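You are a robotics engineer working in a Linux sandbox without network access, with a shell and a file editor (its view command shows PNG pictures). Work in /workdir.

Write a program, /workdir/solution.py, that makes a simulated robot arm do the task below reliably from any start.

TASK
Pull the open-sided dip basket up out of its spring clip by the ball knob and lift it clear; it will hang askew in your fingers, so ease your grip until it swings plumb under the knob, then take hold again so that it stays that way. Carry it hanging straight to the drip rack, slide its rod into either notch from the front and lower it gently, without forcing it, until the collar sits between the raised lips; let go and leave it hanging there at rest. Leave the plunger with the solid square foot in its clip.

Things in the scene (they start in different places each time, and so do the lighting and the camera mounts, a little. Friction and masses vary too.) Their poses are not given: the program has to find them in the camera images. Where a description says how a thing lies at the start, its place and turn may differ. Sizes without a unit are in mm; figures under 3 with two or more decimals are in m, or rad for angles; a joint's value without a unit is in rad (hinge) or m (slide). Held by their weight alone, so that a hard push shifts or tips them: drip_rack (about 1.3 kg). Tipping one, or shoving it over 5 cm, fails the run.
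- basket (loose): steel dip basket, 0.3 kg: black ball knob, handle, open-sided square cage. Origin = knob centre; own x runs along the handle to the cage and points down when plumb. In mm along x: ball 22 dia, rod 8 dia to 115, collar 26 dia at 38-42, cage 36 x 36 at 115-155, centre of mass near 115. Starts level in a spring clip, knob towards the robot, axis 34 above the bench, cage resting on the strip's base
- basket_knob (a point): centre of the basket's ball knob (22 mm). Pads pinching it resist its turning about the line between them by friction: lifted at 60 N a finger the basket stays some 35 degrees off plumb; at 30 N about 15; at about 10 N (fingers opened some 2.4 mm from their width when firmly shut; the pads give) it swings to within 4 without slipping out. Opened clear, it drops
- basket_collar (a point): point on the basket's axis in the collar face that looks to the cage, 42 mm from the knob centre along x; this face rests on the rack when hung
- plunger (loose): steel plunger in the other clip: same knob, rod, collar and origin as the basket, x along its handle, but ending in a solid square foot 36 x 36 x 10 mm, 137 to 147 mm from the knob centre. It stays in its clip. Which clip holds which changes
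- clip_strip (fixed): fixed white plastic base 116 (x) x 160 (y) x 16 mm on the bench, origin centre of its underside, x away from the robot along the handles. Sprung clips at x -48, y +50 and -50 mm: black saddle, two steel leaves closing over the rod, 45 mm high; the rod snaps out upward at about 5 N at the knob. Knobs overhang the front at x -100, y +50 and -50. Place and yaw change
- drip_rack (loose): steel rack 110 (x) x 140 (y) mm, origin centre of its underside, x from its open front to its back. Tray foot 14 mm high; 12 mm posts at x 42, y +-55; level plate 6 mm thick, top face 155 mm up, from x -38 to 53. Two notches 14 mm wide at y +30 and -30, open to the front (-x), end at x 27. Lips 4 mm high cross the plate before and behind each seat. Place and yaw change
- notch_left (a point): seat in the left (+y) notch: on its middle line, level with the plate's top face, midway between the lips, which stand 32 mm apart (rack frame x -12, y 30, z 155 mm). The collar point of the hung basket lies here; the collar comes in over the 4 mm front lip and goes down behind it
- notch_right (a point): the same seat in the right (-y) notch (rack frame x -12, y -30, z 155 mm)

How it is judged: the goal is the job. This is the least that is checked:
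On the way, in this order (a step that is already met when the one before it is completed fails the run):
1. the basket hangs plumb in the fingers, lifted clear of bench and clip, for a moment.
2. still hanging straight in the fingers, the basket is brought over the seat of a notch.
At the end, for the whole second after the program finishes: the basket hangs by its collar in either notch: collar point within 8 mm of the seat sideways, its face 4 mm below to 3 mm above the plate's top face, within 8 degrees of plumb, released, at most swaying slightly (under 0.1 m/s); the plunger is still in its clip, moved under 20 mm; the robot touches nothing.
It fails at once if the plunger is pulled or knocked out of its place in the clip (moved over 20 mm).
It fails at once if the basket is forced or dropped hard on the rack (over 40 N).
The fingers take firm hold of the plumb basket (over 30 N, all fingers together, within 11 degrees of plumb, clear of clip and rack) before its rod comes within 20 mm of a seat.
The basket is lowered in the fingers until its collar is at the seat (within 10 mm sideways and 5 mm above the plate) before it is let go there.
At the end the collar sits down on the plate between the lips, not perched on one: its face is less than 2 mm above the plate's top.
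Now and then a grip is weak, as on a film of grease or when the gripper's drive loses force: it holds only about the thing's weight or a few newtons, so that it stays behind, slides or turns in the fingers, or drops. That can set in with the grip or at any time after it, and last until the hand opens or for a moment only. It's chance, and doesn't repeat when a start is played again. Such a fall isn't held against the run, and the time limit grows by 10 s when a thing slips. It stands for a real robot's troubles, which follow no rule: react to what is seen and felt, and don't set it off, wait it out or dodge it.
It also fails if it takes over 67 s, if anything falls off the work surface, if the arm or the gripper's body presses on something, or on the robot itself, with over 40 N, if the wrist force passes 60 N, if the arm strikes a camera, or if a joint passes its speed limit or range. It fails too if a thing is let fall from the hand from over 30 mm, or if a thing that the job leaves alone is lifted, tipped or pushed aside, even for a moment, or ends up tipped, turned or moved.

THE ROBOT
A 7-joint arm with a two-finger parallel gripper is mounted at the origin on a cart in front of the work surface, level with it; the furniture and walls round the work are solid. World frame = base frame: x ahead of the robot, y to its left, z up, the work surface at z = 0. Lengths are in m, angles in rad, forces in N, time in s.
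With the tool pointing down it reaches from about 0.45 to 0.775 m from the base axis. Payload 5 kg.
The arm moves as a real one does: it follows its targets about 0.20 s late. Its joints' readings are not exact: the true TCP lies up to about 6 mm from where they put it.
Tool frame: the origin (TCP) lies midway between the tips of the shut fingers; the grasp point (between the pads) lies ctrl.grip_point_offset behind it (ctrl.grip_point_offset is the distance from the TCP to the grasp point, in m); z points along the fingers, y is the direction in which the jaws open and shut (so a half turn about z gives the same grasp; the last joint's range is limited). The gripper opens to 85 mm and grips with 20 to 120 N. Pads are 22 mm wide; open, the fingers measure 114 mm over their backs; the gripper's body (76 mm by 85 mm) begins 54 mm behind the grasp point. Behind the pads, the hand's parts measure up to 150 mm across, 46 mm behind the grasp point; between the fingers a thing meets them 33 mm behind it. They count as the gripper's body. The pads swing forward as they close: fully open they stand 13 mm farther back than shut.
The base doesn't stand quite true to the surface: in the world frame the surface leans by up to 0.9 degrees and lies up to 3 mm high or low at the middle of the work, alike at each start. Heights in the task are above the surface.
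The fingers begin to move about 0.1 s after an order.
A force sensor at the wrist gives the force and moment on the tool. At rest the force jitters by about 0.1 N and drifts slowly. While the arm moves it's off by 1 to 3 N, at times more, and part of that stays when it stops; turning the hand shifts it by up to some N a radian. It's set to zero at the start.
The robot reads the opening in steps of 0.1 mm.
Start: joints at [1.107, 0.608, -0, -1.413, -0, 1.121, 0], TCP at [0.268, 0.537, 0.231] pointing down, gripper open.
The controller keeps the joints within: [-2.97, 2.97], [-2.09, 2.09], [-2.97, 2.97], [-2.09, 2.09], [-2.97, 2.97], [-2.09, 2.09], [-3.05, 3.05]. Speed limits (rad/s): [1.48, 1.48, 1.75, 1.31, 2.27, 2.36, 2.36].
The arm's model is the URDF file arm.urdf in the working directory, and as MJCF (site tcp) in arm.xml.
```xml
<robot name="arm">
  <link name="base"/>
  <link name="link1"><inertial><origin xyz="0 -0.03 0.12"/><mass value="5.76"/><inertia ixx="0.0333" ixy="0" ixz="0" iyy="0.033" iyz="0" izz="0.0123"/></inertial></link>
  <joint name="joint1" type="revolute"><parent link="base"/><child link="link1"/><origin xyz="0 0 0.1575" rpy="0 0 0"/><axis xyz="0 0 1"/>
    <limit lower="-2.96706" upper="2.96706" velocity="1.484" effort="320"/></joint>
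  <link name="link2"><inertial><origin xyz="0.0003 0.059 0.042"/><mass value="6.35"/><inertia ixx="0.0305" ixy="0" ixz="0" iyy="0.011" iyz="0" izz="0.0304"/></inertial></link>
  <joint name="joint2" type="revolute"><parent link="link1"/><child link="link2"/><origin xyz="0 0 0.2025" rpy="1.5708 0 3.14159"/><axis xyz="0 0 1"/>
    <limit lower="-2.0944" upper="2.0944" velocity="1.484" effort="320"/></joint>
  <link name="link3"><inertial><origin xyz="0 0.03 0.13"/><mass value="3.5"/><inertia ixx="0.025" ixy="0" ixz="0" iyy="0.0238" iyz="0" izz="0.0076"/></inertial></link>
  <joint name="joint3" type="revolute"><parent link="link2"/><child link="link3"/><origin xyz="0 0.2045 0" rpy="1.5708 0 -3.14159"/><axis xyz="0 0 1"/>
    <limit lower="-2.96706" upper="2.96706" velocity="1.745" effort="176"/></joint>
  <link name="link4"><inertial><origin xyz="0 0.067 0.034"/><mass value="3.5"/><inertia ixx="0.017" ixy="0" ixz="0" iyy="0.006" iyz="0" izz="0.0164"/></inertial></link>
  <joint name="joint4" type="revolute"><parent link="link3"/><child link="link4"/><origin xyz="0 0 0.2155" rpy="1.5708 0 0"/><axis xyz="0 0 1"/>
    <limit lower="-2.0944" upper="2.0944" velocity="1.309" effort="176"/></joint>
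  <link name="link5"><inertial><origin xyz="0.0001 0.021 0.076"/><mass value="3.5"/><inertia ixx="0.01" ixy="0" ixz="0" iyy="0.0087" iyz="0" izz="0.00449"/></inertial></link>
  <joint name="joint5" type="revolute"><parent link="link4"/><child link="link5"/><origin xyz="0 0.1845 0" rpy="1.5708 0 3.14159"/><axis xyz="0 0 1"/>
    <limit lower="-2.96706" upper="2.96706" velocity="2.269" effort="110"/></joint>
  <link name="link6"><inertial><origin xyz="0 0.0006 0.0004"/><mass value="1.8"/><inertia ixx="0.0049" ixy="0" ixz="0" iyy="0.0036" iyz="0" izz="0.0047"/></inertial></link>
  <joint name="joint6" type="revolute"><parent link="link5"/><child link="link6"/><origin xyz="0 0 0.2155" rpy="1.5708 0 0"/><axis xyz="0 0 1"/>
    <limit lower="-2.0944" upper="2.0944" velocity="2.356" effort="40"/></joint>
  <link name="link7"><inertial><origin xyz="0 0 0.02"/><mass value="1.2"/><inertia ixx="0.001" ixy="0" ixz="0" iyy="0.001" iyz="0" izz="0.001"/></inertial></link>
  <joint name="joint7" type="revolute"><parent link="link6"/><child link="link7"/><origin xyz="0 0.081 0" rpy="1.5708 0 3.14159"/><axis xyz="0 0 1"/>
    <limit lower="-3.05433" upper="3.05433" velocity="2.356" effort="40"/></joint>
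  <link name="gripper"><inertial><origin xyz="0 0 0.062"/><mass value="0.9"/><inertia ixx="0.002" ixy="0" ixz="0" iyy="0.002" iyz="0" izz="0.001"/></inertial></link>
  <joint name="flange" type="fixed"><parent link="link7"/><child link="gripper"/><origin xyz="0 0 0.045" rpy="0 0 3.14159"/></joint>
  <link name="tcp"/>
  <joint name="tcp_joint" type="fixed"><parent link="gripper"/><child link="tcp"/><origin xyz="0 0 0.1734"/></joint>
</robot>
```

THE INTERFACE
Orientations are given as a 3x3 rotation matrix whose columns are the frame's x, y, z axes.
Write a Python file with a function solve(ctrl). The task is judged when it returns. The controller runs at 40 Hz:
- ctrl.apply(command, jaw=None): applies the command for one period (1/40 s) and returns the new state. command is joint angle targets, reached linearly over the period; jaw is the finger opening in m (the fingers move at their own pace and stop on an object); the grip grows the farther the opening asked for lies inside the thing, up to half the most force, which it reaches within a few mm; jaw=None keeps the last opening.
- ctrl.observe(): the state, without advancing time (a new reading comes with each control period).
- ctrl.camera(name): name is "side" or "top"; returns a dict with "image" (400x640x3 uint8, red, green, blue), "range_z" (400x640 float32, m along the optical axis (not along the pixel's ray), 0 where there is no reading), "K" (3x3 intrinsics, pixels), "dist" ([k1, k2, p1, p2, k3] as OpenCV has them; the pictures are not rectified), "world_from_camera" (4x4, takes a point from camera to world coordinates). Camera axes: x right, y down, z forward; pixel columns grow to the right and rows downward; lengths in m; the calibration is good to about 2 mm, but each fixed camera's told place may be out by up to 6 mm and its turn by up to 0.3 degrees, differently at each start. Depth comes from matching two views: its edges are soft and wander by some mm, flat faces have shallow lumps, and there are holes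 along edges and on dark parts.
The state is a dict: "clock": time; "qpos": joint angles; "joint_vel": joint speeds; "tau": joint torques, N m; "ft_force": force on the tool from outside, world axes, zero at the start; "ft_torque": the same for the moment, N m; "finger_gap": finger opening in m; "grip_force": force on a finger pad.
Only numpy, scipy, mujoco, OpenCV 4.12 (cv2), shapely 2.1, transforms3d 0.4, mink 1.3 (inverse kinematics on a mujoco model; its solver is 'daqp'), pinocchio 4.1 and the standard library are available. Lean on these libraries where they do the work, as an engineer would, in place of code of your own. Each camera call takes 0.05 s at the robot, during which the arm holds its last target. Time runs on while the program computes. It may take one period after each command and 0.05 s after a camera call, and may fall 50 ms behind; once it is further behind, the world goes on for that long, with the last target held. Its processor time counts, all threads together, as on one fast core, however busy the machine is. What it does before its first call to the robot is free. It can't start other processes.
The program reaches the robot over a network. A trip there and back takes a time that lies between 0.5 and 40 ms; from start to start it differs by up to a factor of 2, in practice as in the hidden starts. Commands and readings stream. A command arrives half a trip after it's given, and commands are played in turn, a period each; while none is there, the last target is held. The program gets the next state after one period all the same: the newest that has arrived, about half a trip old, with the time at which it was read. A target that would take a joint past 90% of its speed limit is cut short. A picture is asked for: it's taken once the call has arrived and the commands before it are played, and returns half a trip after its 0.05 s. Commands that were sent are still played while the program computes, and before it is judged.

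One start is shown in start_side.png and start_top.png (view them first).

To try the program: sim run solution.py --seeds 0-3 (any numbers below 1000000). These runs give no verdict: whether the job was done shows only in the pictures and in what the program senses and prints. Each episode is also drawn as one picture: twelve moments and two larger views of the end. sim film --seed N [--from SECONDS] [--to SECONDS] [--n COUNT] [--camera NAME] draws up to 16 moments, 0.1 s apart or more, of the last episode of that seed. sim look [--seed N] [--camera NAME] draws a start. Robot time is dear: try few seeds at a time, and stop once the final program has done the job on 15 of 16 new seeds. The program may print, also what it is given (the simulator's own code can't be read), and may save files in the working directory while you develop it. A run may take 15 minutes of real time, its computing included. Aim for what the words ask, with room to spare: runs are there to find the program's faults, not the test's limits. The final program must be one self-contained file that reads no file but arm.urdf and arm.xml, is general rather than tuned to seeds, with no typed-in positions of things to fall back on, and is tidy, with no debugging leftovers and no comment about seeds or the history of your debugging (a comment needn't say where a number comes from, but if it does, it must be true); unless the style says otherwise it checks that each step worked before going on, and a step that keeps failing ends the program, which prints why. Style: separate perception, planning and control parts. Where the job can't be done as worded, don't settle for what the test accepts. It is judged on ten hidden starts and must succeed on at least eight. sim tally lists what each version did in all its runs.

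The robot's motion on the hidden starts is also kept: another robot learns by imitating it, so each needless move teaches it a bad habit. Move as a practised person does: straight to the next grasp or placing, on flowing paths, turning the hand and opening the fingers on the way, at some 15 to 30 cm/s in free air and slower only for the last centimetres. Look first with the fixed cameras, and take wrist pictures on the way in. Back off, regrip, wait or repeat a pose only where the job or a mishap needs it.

View /workdir/start_side.png

View /workdir/start_top.png

```bash
cd /workdir; ls -la; cat arm.xml; sim --help; sim run --help; sim look --help; sim film --help; nproc
```

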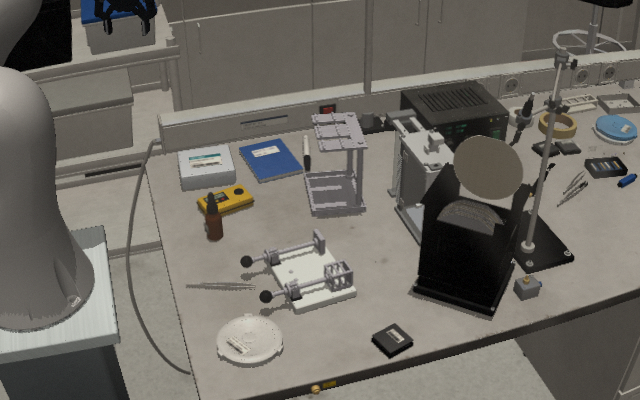

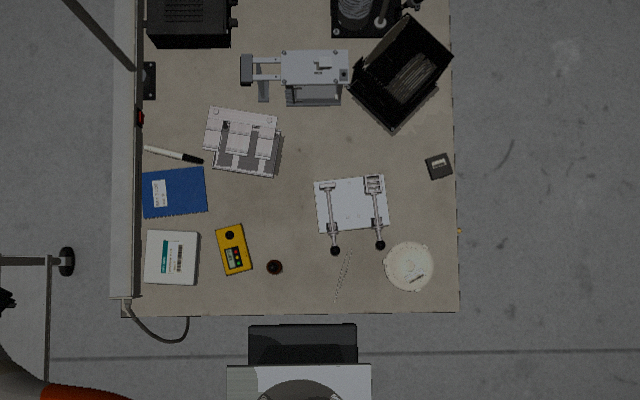

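```text
total 816
drwxr-xr-x  3 agent agent   4096 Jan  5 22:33 .
drwxr-xr-x 23 root  root    4096 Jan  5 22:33 ..
-rw-r--r--  1 agent agent   3293 Jan  1  1970 arm.urdf
-rw-r--r--  1 agent agent   2247 Jan  1  1970 arm.xml
drwxr-xr-x  2 agent agent   4096 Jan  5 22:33 pics
-rw-r--r--  1 agent agent 391939 Jan  1  1970 start_side.png
-rw-r--r--  1 agent agent 421615 Jan  1  1970 start_top.png
<mujoco model="arm">
  <compiler angle="radian" eulerseq="XYZ"/>
  <worldbody>
    <body name="link1" pos="0 0 0.1575" euler="0 0 0">
      <joint name="joint1" axis="0 0 1" range="-2.96706 2.96706" armature="6.59"/>
      <inertial pos="0 -0.03 0.12" mass="5.76" fullinertia="0.0333 0.033 0.0123 0 0 0"/>
      <body name="link2" pos="0 0 0.2025" euler="1.5708 0 3.14159">
        <joint name="joint2" axis="0 0 1" range="-2.0944 2.0944" armature="6.58"/>
        <inertial pos="0.0003 0.059 0.042" mass="6.35" fullinertia="0.0305 0.011 0.0304 0 0 0"/>
        <body name="link3" pos="0 0.2045 0" euler="1.5708 0 -3.14159">
          <joint name="joint3" axis="0 0 1" range="-2.96706 2.96706" armature="3.12"/>
          <inertial pos="0 0.03 0.13" mass="3.5" fullinertia="0.025 0.0238 0.0076 0 0 0"/>
          <body name="link4" pos="0 0 0.2155" euler="1.5708 0 0">
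            <joint name="joint4" axis="0 0 1" range="-2.0944 2.0944" armature="3.12"/>
            <inertial pos="0 0.067 0.034" mass="3.5" fullinertia="0.017 0.006 0.0164 0 0 0"/>
            <body name="link5" pos="0 0.1845 0" euler="1.5708 0 3.14159">
              <joint name="joint5" axis="0 0 1" range="-2.96706 2.96706" armature="1.76"/>
              <inertial pos="0.0001 0.021 0.076" mass="3.5" fullinertia="0.01 0.0087 0.00449 0 0 0"/>
              <body name="link6" pos="0 0 0.2155" euler="1.5708 0 0">
                <joint name="joint6" axis="0 0 1" range="-2.0944 2.0944" armature="0.512"/>
                <inertial pos="0 0.0006 0.0004" mass="1.8" fullinertia="0.0049 0.0036 0.0047 0 0 0"/>
                <body name="link7" pos="0 0.081 0" euler="1.5708 0 3.14159">
                  <joint name="joint7" axis="0 0 1" range="-3.05433 3.05433" armature="0.504"/>
                  <inertial pos="0 0 0.02" mass="1.2" fullinertia="0.001 0.001 0.001 0 0 0"/>
                  <body name="gripper" pos="0 0 0.045" euler="0 0 3.14159">
                    <inertial pos="0 0 0.062" mass="0.9" diaginertia="0.002 0.002 0.001"/>
                    <site name="tcp" pos="0 0 0.1734"/>
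                  </body>
                </body>
              </body>
            </body>
          </body>
        </body>
      </body>
    </body>
  </worldbody>
</mujoco>usage: sim [-h] {run,look,film,tally} ...

positional arguments:
  {run,look,film,tally}

options:
  -h, --help            show this help message and exit
usage: sim run [-h] [--seeds SEEDS] [--film] program

positional arguments:
  program

options:
  -h, --help     show this help message and exit
  --seeds SEEDS
  --film
usage: sim look [-h] [--seed SEED] [--camera CAMERA]

options:
  -h, --help       show this help message and exit
  --seed SEED
  --camera CAMERA
usage: sim film [-h] [--seed SEED] [--from START] [--to STOP] [--n N]
                [--camera CAMERA]

options:
  -h, --help       show this help message and exit
  --seed SEED
  --from START
  --to STOP
  --n N
  --camera CAMERA
4
```

```bash
cd /workdir; mkdir -p data; cat > capture.py <<'E'
import pickle, time, os, numpy as np
def solve(ctrl):
    d={'state':ctrl.observe(),'off':ctrl.grip_point_offset}
    for n in('top','side'):
        d[n]=[ctrl.camera(n) for _ in range(3)]
    f='/workdir/data/cap_%.6f.pkl'%d['top'][0]['world_from_camera'][0,3]
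    pickle.dump(d,open(f,'wb'))
    print(f,d['off'],[a for a in dir(ctrl) if a[0]!='_'])
E
time sim run capture.py --seeds 0-7; ls data pics
```

```text
seed 0: ran (1.77 s)
  peaks (forces smoothed over 0.04 s; joint_speed as a share of its limit): {'wrist_N': 0.02, 'joint_speed': 0.0}
  printed:
    /workdir/data/cap_0.389627.pkl 0.0187 ['Unreachable', 'apply', 'camera', 'grip_point_offset', 'observe']
seed 1: ran (1.84 s)
  peaks (forces smoothed over 0.04 s; joint_speed as a share of its limit): {'wrist_N': 0.02, 'joint_speed': 0.0}
  printed:
    /workdir/data/cap_0.389430.pkl 0.0187 ['Unreachable', 'apply', 'camera', 'grip_point_offset', 'observe']
seed 2: ran (1.84 s)
  peaks (forces smoothed over 0.04 s; joint_speed as a share of its limit): {'wrist_N': 0.02, 'joint_speed': 0.0}
  printed:
    /workdir/data/cap_0.375528.pkl 0.0187 ['Unreachable', 'apply', 'camera', 'grip_point_offset', 'observe']
seed 3: ran (1.81 s)
  peaks (forces smoothed over 0.04 s; joint_speed as a share of its limit): {'wrist_N': 0.02, 'joint_speed': 0.0}
  printed:
    /workdir/data/cap_0.390809.pkl 0.0187 ['Unreachable', 'apply', 'camera', 'grip_point_offset', 'observe']
seed 4: ran (1.84 s)
  peaks (forces smoothed over 0.04 s; joint_speed as a share of its limit): {'wrist_N': 0.02, 'joint_speed': 0.0}
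  printed:
    /workdir/data/cap_0.391641.pkl 0.0187 ['Unreachable', 'apply', 'camera', 'grip_point_offset', 'observe']
seed 5: ran (1.81 s)
  peaks (forces smoothed over 0.04 s; joint_speed as a share of its limit): {'wrist_N': 0.02, 'joint_speed': 0.0}
  printed:
    /workdir/data/cap_0.365879.pkl 0.0187 ['Unreachable', 'apply', 'camera', 'grip_point_offset', 'observe']
seed 6: ran (1.84 s)
  peaks (forces smoothed over 0.04 s; joint_speed as a share of its limit): {'wrist_N': 0.02, 'joint_speed': 0.0}
  printed:
    /workdir/data/cap_0.373653.pkl 0.0187 ['Unreachable', 'apply', 'camera', 'grip_point_offset', 'observe']
seed 7: ran (1.84 s)
  peaks (forces smoothed over 0.04 s; joint_speed as a share of its limit): {'wrist_N': 0.02, 'joint_speed': 0.0}
  printed:
    /workdir/data/cap_0.390770.pkl 0.0187 ['Unreachable', 'apply', 'camera', 'grip_point_offset', 'observe']
8 run
data:
cap_0.365879.pkl
cap_0.373653.pkl
cap_0.375528.pkl
cap_0.389430.pkl
cap_0.389627.pkl
cap_0.390770.pkl
cap_0.390809.pkl
cap_0.391641.pkl

pics:

real	0m21.075s
user	0m0.037s
sys	0m0.004s
```

```bash
cd /workdir/data; i=0; for k in 389627 389430 375528 390809 391641 365879 373653 390770; do mv cap_0.$k.pkl s$i.pkl; i=$((i+1)); done; cd ..
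cat > v.py <<'E'
import pickle,numpy as np,cv2
np.set_printoptions(precision=4,suppress=True)
D=[pickle.load(open(f'data/s{i}.pkl','rb')) for i in range(8)]
print(D[0]['state'])
for n in('top','side'):
    for k in('K','dist','world_from_camera'):print(D[0][n][0][k],D[1][n][0][k])
    ims=[d[n][0]['image'][...,::-1] for d in D]
    cv2.imwrite(f'pics/{n}.png',np.vstack([np.hstack(ims[i:i+2]) for i in range(0,8,2)]))
    a,b=D[0][n][0],D[0][n][1]
    m=(a['range_z']>0)&(b['range_z']>0)
    print(np.median(abs(a['range_z']-b['range_z'])[m]),np.std(a['image']*1.-b['image']))
E
python v.py
```

View /workdir/pics/top.png

View /workdir/pics/side.png

```text
{'clock': 0.0, 'qpos': array([ 1.107 ,  0.6078,  0.    , -1.4132, -0.    ,  1.1205,  0.    ]), 'joint_vel': array([-0.0006, -0.0005, -0.0007,  0.0001,  0.0005,  0.0014,  0.0002]), 'tau': array([  0.6417, -57.9854,  -0.1168,  23.9279,  -0.6047,  -0.0157,
         0.0082]), 'ft_force': array([0., 0., 0.]), 'ft_torque': array([-0.0023, -0.0015, -0.0034]), 'grip_force': 0.0, 'finger_gap': 0.085359}
[[644.0879   0.     318.687 ]
 [  0.     644.0879 196.166 ]
 [  0.       0.       1.    ]] [[644.0879   0.     318.687 ]
 [  0.     644.0879 196.166 ]
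 [  0.       0.       1.    ]]
[0.0197 0.     0.     0.     0.    ] [0.0197 0.     0.     0.     0.    ]
[[ 0.0026 -0.9939  0.1106  0.3896]
 [-0.9999 -0.0042 -0.0143 -0.0078]
 [ 0.0147 -0.1106 -0.9938  1.4182]
 [ 0.      0.      0.      1.    ]] [[-0.0193 -0.9961  0.0861  0.3894]
 [-0.9997  0.0177 -0.0194 -0.0186]
 [ 0.0178 -0.0865 -0.9961  1.4138]
 [ 0.      0.      0.      1.    ]]
0.0048659444 3.585174448531167
[[736.2132   0.     316.0188]
 [  0.     736.2132 196.2876]
 [  0.       0.       1.    ]] [[736.2132   0.     316.0188]
 [  0.     736.2132 196.2876]
 [  0.       0.       1.    ]]
[-0.3364  0.      0.      0.      0.    ] [-0.3364  0.      0.      0.      0.    ]
[[ 0.9551 -0.1799  0.2356  0.2082]
 [-0.2962 -0.5519  0.7795 -1.0728]
 [-0.0102 -0.8143 -0.5804  0.8721]
 [ 0.      0.      0.      1.    ]] [[ 0.9603 -0.169   0.222   0.2256]
 [-0.279  -0.583   0.763  -1.0675]
 [ 0.0005 -0.7947 -0.607   0.8953]
 [ 0.      0.      0.      1.    ]]
0.004458785 2.1077181354062136
```

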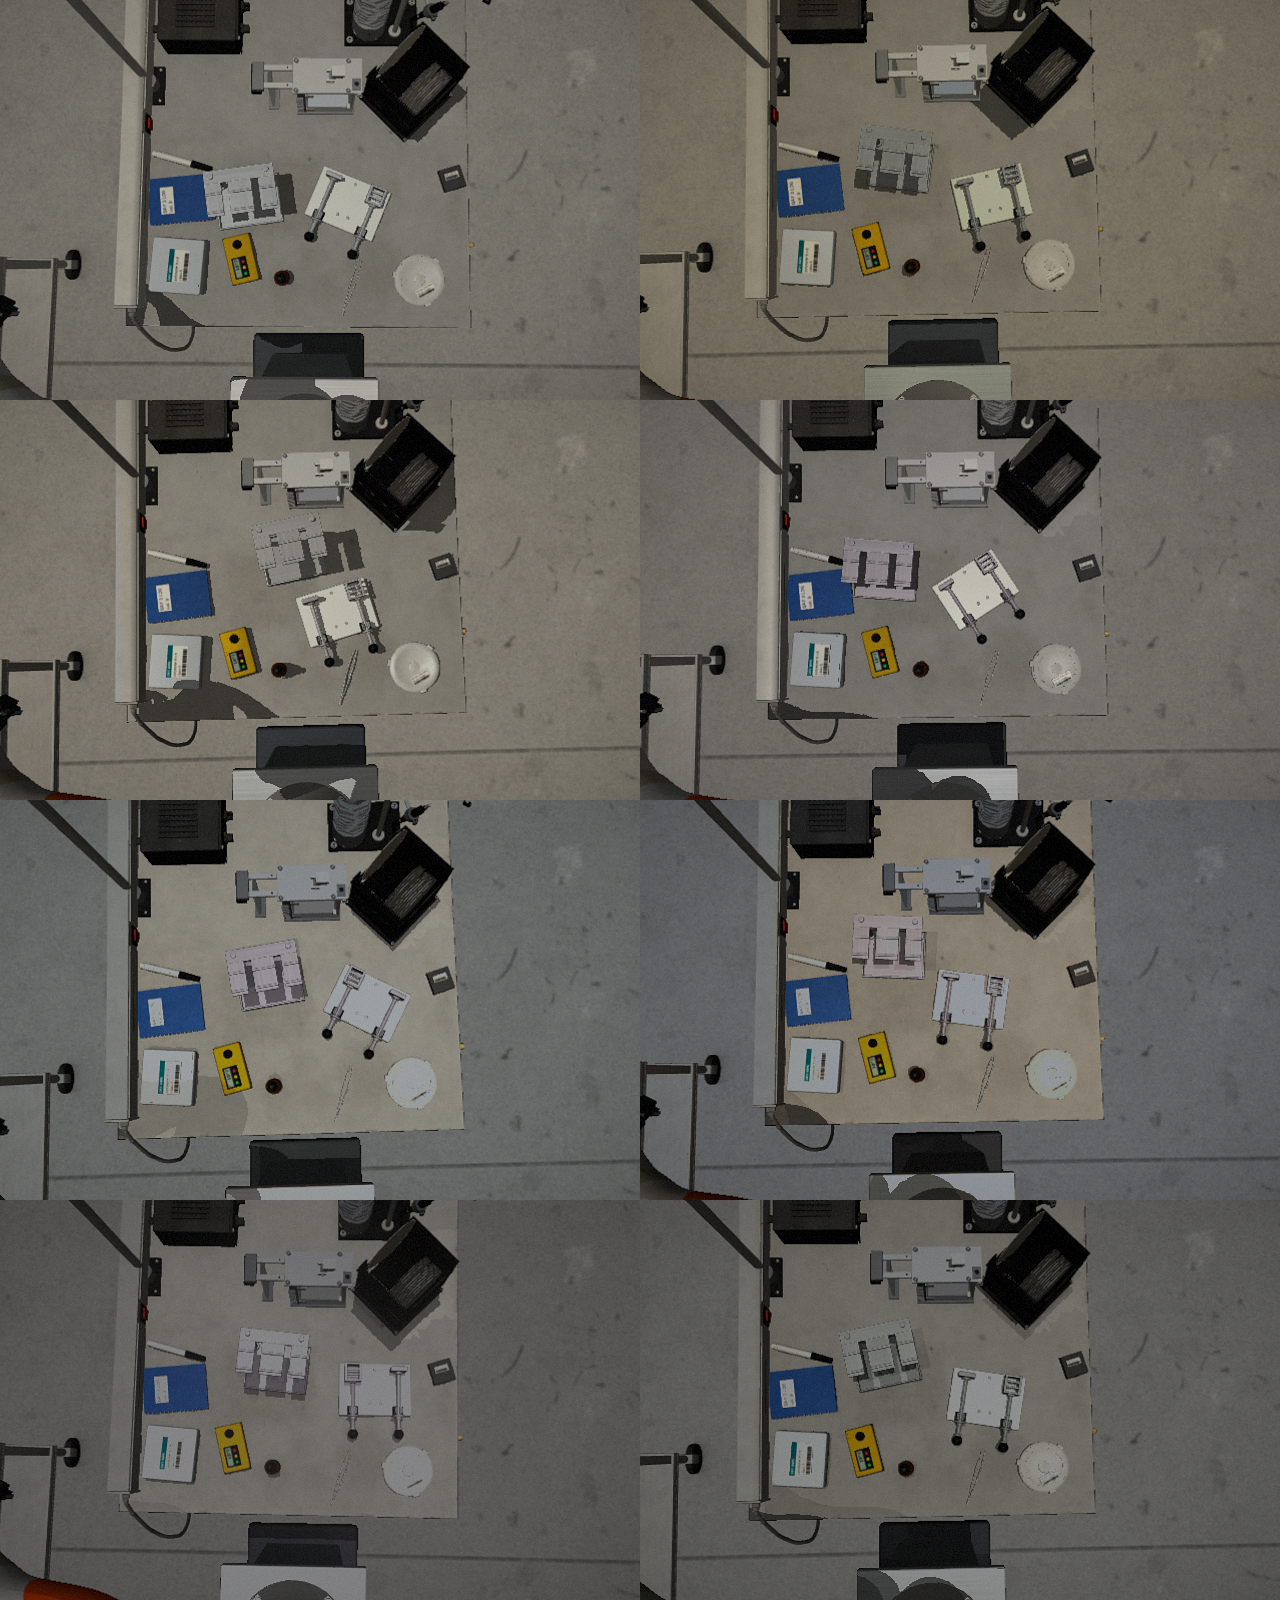

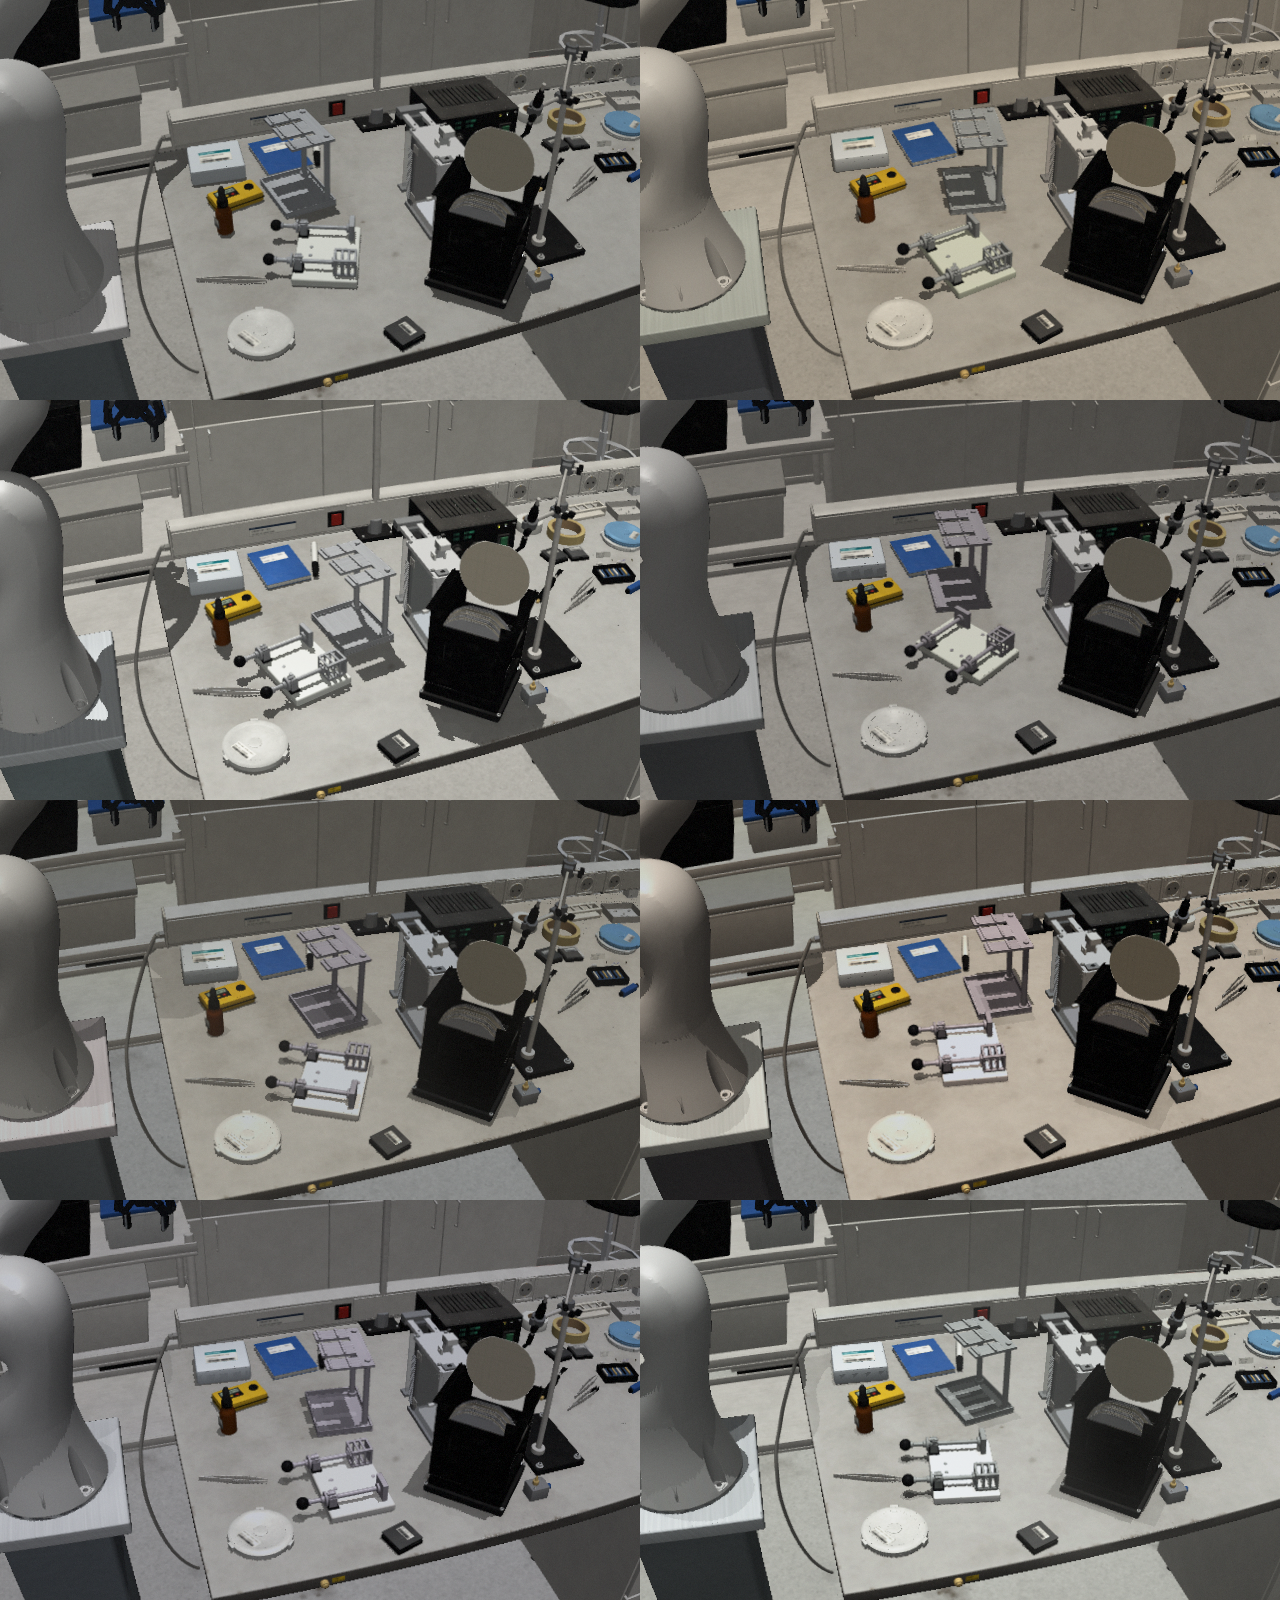

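```bash
cd /workdir; cat > v.py <<'E'
import pickle,numpy as np,cv2
np.set_printoptions(precision=4,suppress=True)
def cloud(c):
    v,u=np.mgrid[:400,:640]
    n=cv2.undistortPointsIter(np.stack([u,v],-1).reshape(-1,1,2).astype(float),c['K'],np.array(c['dist']),None,None,(3,30,1e-9)).reshape(400,640,2)
    p=np.dstack([n,np.ones((400,640))])*c['range_z'][...,None]
    T=c['world_from_camera'];return p@T[:3,:3].T+T[:3,3]
rows=[]
for i,n,(x0,y0) in[(2,'top',(220,100)),(2,'side',(215,130)),(6,'top',(225,100))]:
    d=pickle.load(open(f'data/s{i}.pkl','rb'));c=d[n][0]
    P=cloud(c);h=cv2.applyColorMap(np.clip((P[...,2]+.02)/.2*255,0,255).astype('u1'),cv2.COLORMAP_TURBO);h[c['range_z']==0]=0
    s=np.s_[y0:y0+180,x0:x0+200]
    rows.append(np.hstack([cv2.resize(a[s],None,fx=4,fy=4,interpolation=cv2.INTER_NEAREST) for a in(c['image'][...,::-1],h)]))
cv2.imwrite('pics/z.png',np.vstack(rows))
E
python v.py
```

View /workdir/pics/z.png

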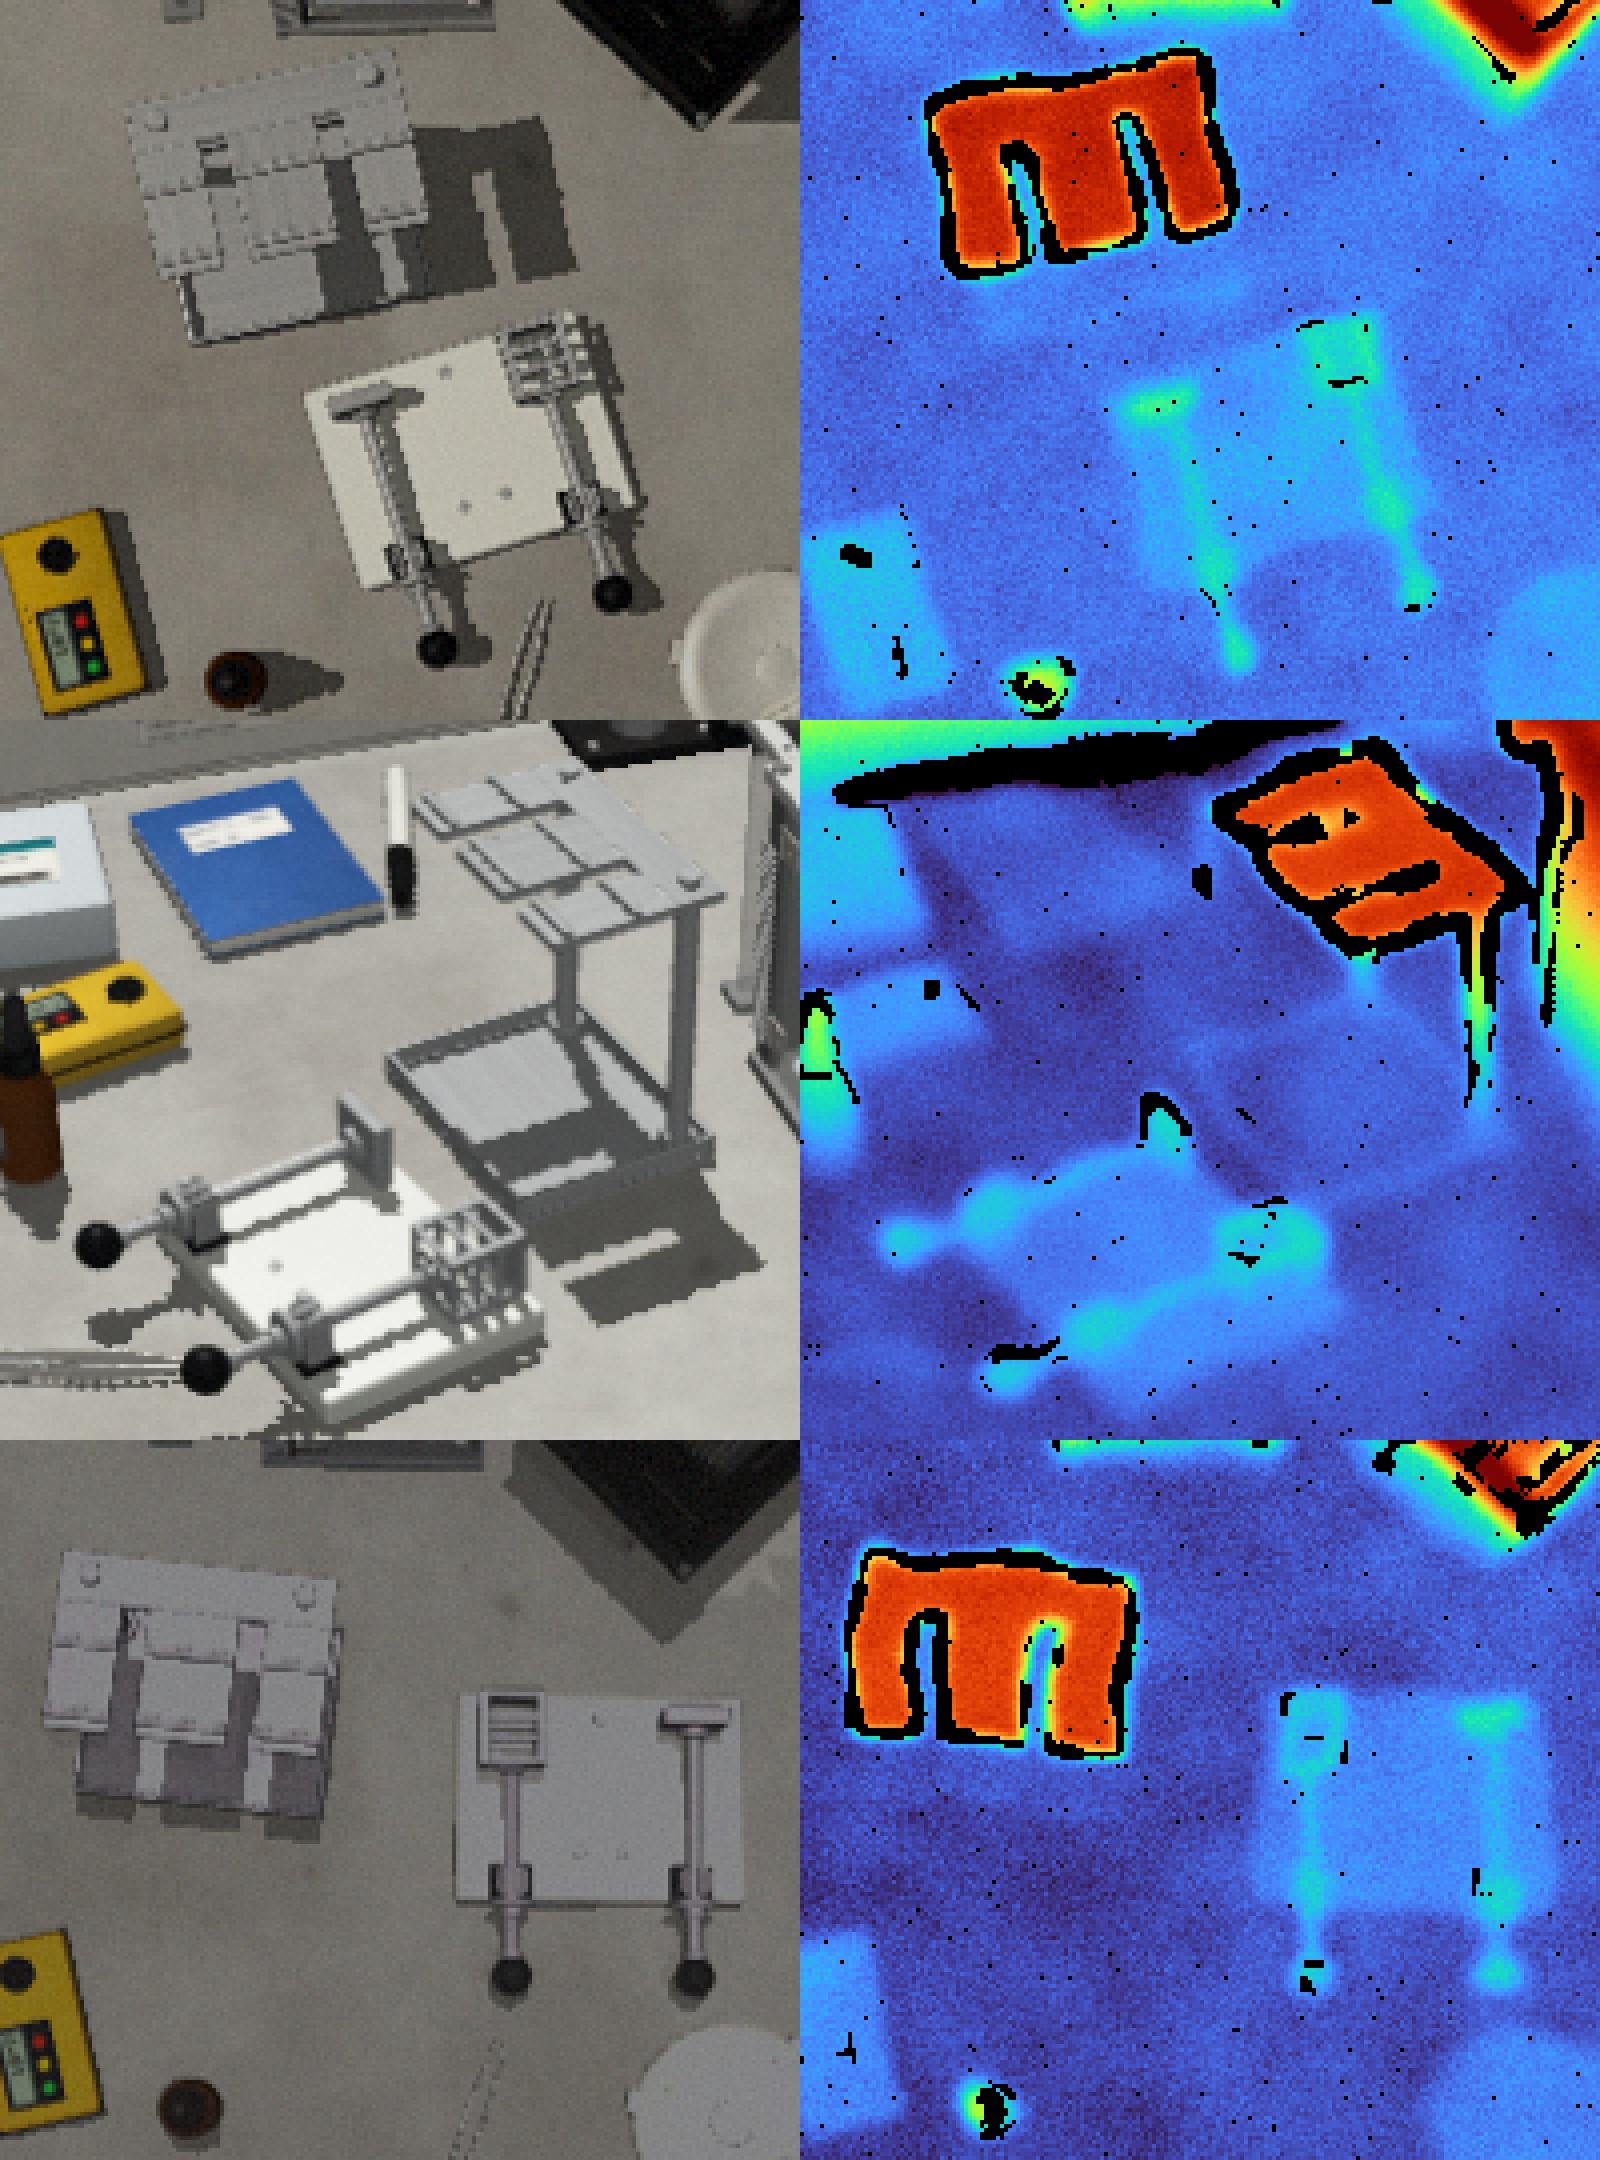

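```bash
cd /workdir; cat > p0.py <<'E'
import pickle,numpy as np,cv2
from scipy import ndimage as ndi, optimize as opt
np.set_printoptions(precision=2,suppress=True,linewidth=160)
def rays(c,uv):
    n=cv2.undistortPointsIter(np.asarray(uv,float).reshape(-1,1,2),c['K'],np.array(c['dist']),None,None,(3,20,1e-9)).reshape(-1,2)
    return np.c_[n,np.ones(len(n))]@c['world_from_camera'][:3,:3].T
def cloud(c):
    v,u=np.mgrid[:400,:640]
    return rays(c,np.stack([u,v],-1)).reshape(400,640,3)*c['range_z'][...,None]+c['world_from_camera'][:3,3]
def proj(c,P):
    T=c['world_from_camera'];p=(P.reshape(-1,3)-T[:3,3])@T[:3,:3]
    return cv2.projectPoints(p,np.zeros(3),np.zeros(3),c['K'],np.array(c['dist']))[0].reshape(P.shape[:-1]+(2,))
tiles=[]
for i in range(8):
    d=pickle.load(open(f'data/s{i}.pkl','rb'));row=[]
    for n in('top','side'):
        c=d[n][0];P=cloud(c);Q=P.reshape(-1,3);Q=Q[(abs(Q[:,2])<.025)&(Q[:,0]>.33)&(Q[:,0]<.85)&(abs(Q[:,1])<.33)]
        A=np.c_[Q[:,0]-.55,Q[:,1],np.ones(len(Q))];w=np.array([0,0,np.median(Q[:,2])])
        for t in(.012,.008,.006,.006,.006):
            m=abs(A@w-Q[:,2])<t;w=np.linalg.lstsq(A[m],Q[m,2],rcond=None)[0]
        H=P[...,2]-(w[0]*(P[...,0]-.55)+w[1]*P[...,1]+w[2])
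        m=(abs(H-.155)<.015)&(P[...,0]<.78)&(P[...,0]>.4)&(P[...,1]>-.1)&(P[...,1]<.3);l,k=ndi.label(m);m=l==np.argmax(np.bincount(l.ravel())[1:])+1
        r=cv2.minAreaRect(P[m][:,:2].astype('f4')*1000);yaw=np.radians((r[2]+45)%90-45)
        print(i,n,w*1000,np.median(H[m]).round(4),np.array(r[0]),np.array(r[1]),np.degrees(yaw).round(1))
        gx,gy=np.mgrid[80:-80:-.4,90:-90:-.4]
        X=(r[0][0]+gx*np.cos(yaw)-gy*np.sin(yaw))/1e3;Y=(r[0][1]+gx*np.sin(yaw)+gy*np.cos(yaw))/1e3
        uv=proj(c,np.dstack([X,Y,.155+w[0]*(X-.55)+w[1]*Y+w[2]])).astype('f4')
        im=np.mean([a['image'] for a in d[n]],0).astype('f4')
        t=cv2.remap(im,uv[...,0],uv[...,1],cv2.INTER_CUBIC)[...,::-1];row.append(np.clip(t*240/np.percentile(t,99),0,255))
    tiles.append(np.hstack(row))
cv2.imwrite('pics/z.png',np.vstack([np.hstack(tiles[i:i+2]) for i in range(0,8,2)]))
E
python p0.py
```

View /workdir/pics/z.png

```text
0 top [ 1.54 -9.33 -0.92] 0.153 [543.8  131.89] [ 83.24 134.59] 8.1
0 side [ 2.03 -9.55 -5.23] 0.1514 [542.98 144.88] [ 93.04 154.09] 6.6
1 top [ 4.08 -7.68 -6.41] 0.1534 [594.61  85.11] [133.72  87.41] -8.4
1 side [  1.83 -13.37  -6.84] 0.1528 [605.35  83.83] [155.36  88.16] -9.7
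2 top [  5.   -10.46   7.88] 0.1528 [631.58  17.19] [ 81.52 133.69] 8.3
2 side [10.26 -3.27 -2.49] 0.1524 [631.64  39.  ] [ 89.32 153.24] 9.9
3 top [  1.46 -12.55   1.46] 0.1533 [582.1  123.13] [134.19  90.23] -6.1
3 side [  7.3  -15.88  -9.75] 0.151 [593.38 144.45] [161.04  85.76] -6.4
4 top [  3.99 -10.98  -8.77] 0.1536 [595.88  62.31] [ 90.82 133.72] 6.9
4 side [ 4.98 -9.18 -5.19] 0.1528 [599.78  66.6 ] [ 93.63 149.77] 7.2
5 top [  4.2  -11.27  -6.12] 0.1515 [644.42 102.45] [137.54  88.81] -3.4
5 side [ 8.94 -6.03  3.47] 0.15 [642.55 113.47] [151.81  88.29] -3.4
6 top [  6.3  -14.1   -4.32] 0.1537 [599.09  49.77] [134.37  87.21] -4.3
6 side [  7.65 -11.71   2.91] 0.1518 [602.55  58.05] [154.52  84.12] -3.2
7 top [ 7.42 -9.06 -0.35] 0.153 [604.88  97.97] [ 89.57 130.45] 11.6
7 side [  4.49 -11.52  -2.91] 0.1515 [606.4  115.17] [ 90.98 160.48] 8.5
[ WARN:0@2.875] global loadsave.cpp:1063 imwrite_ Unsupported depth image for selected encoder is fallbacked to CV_8U.
```

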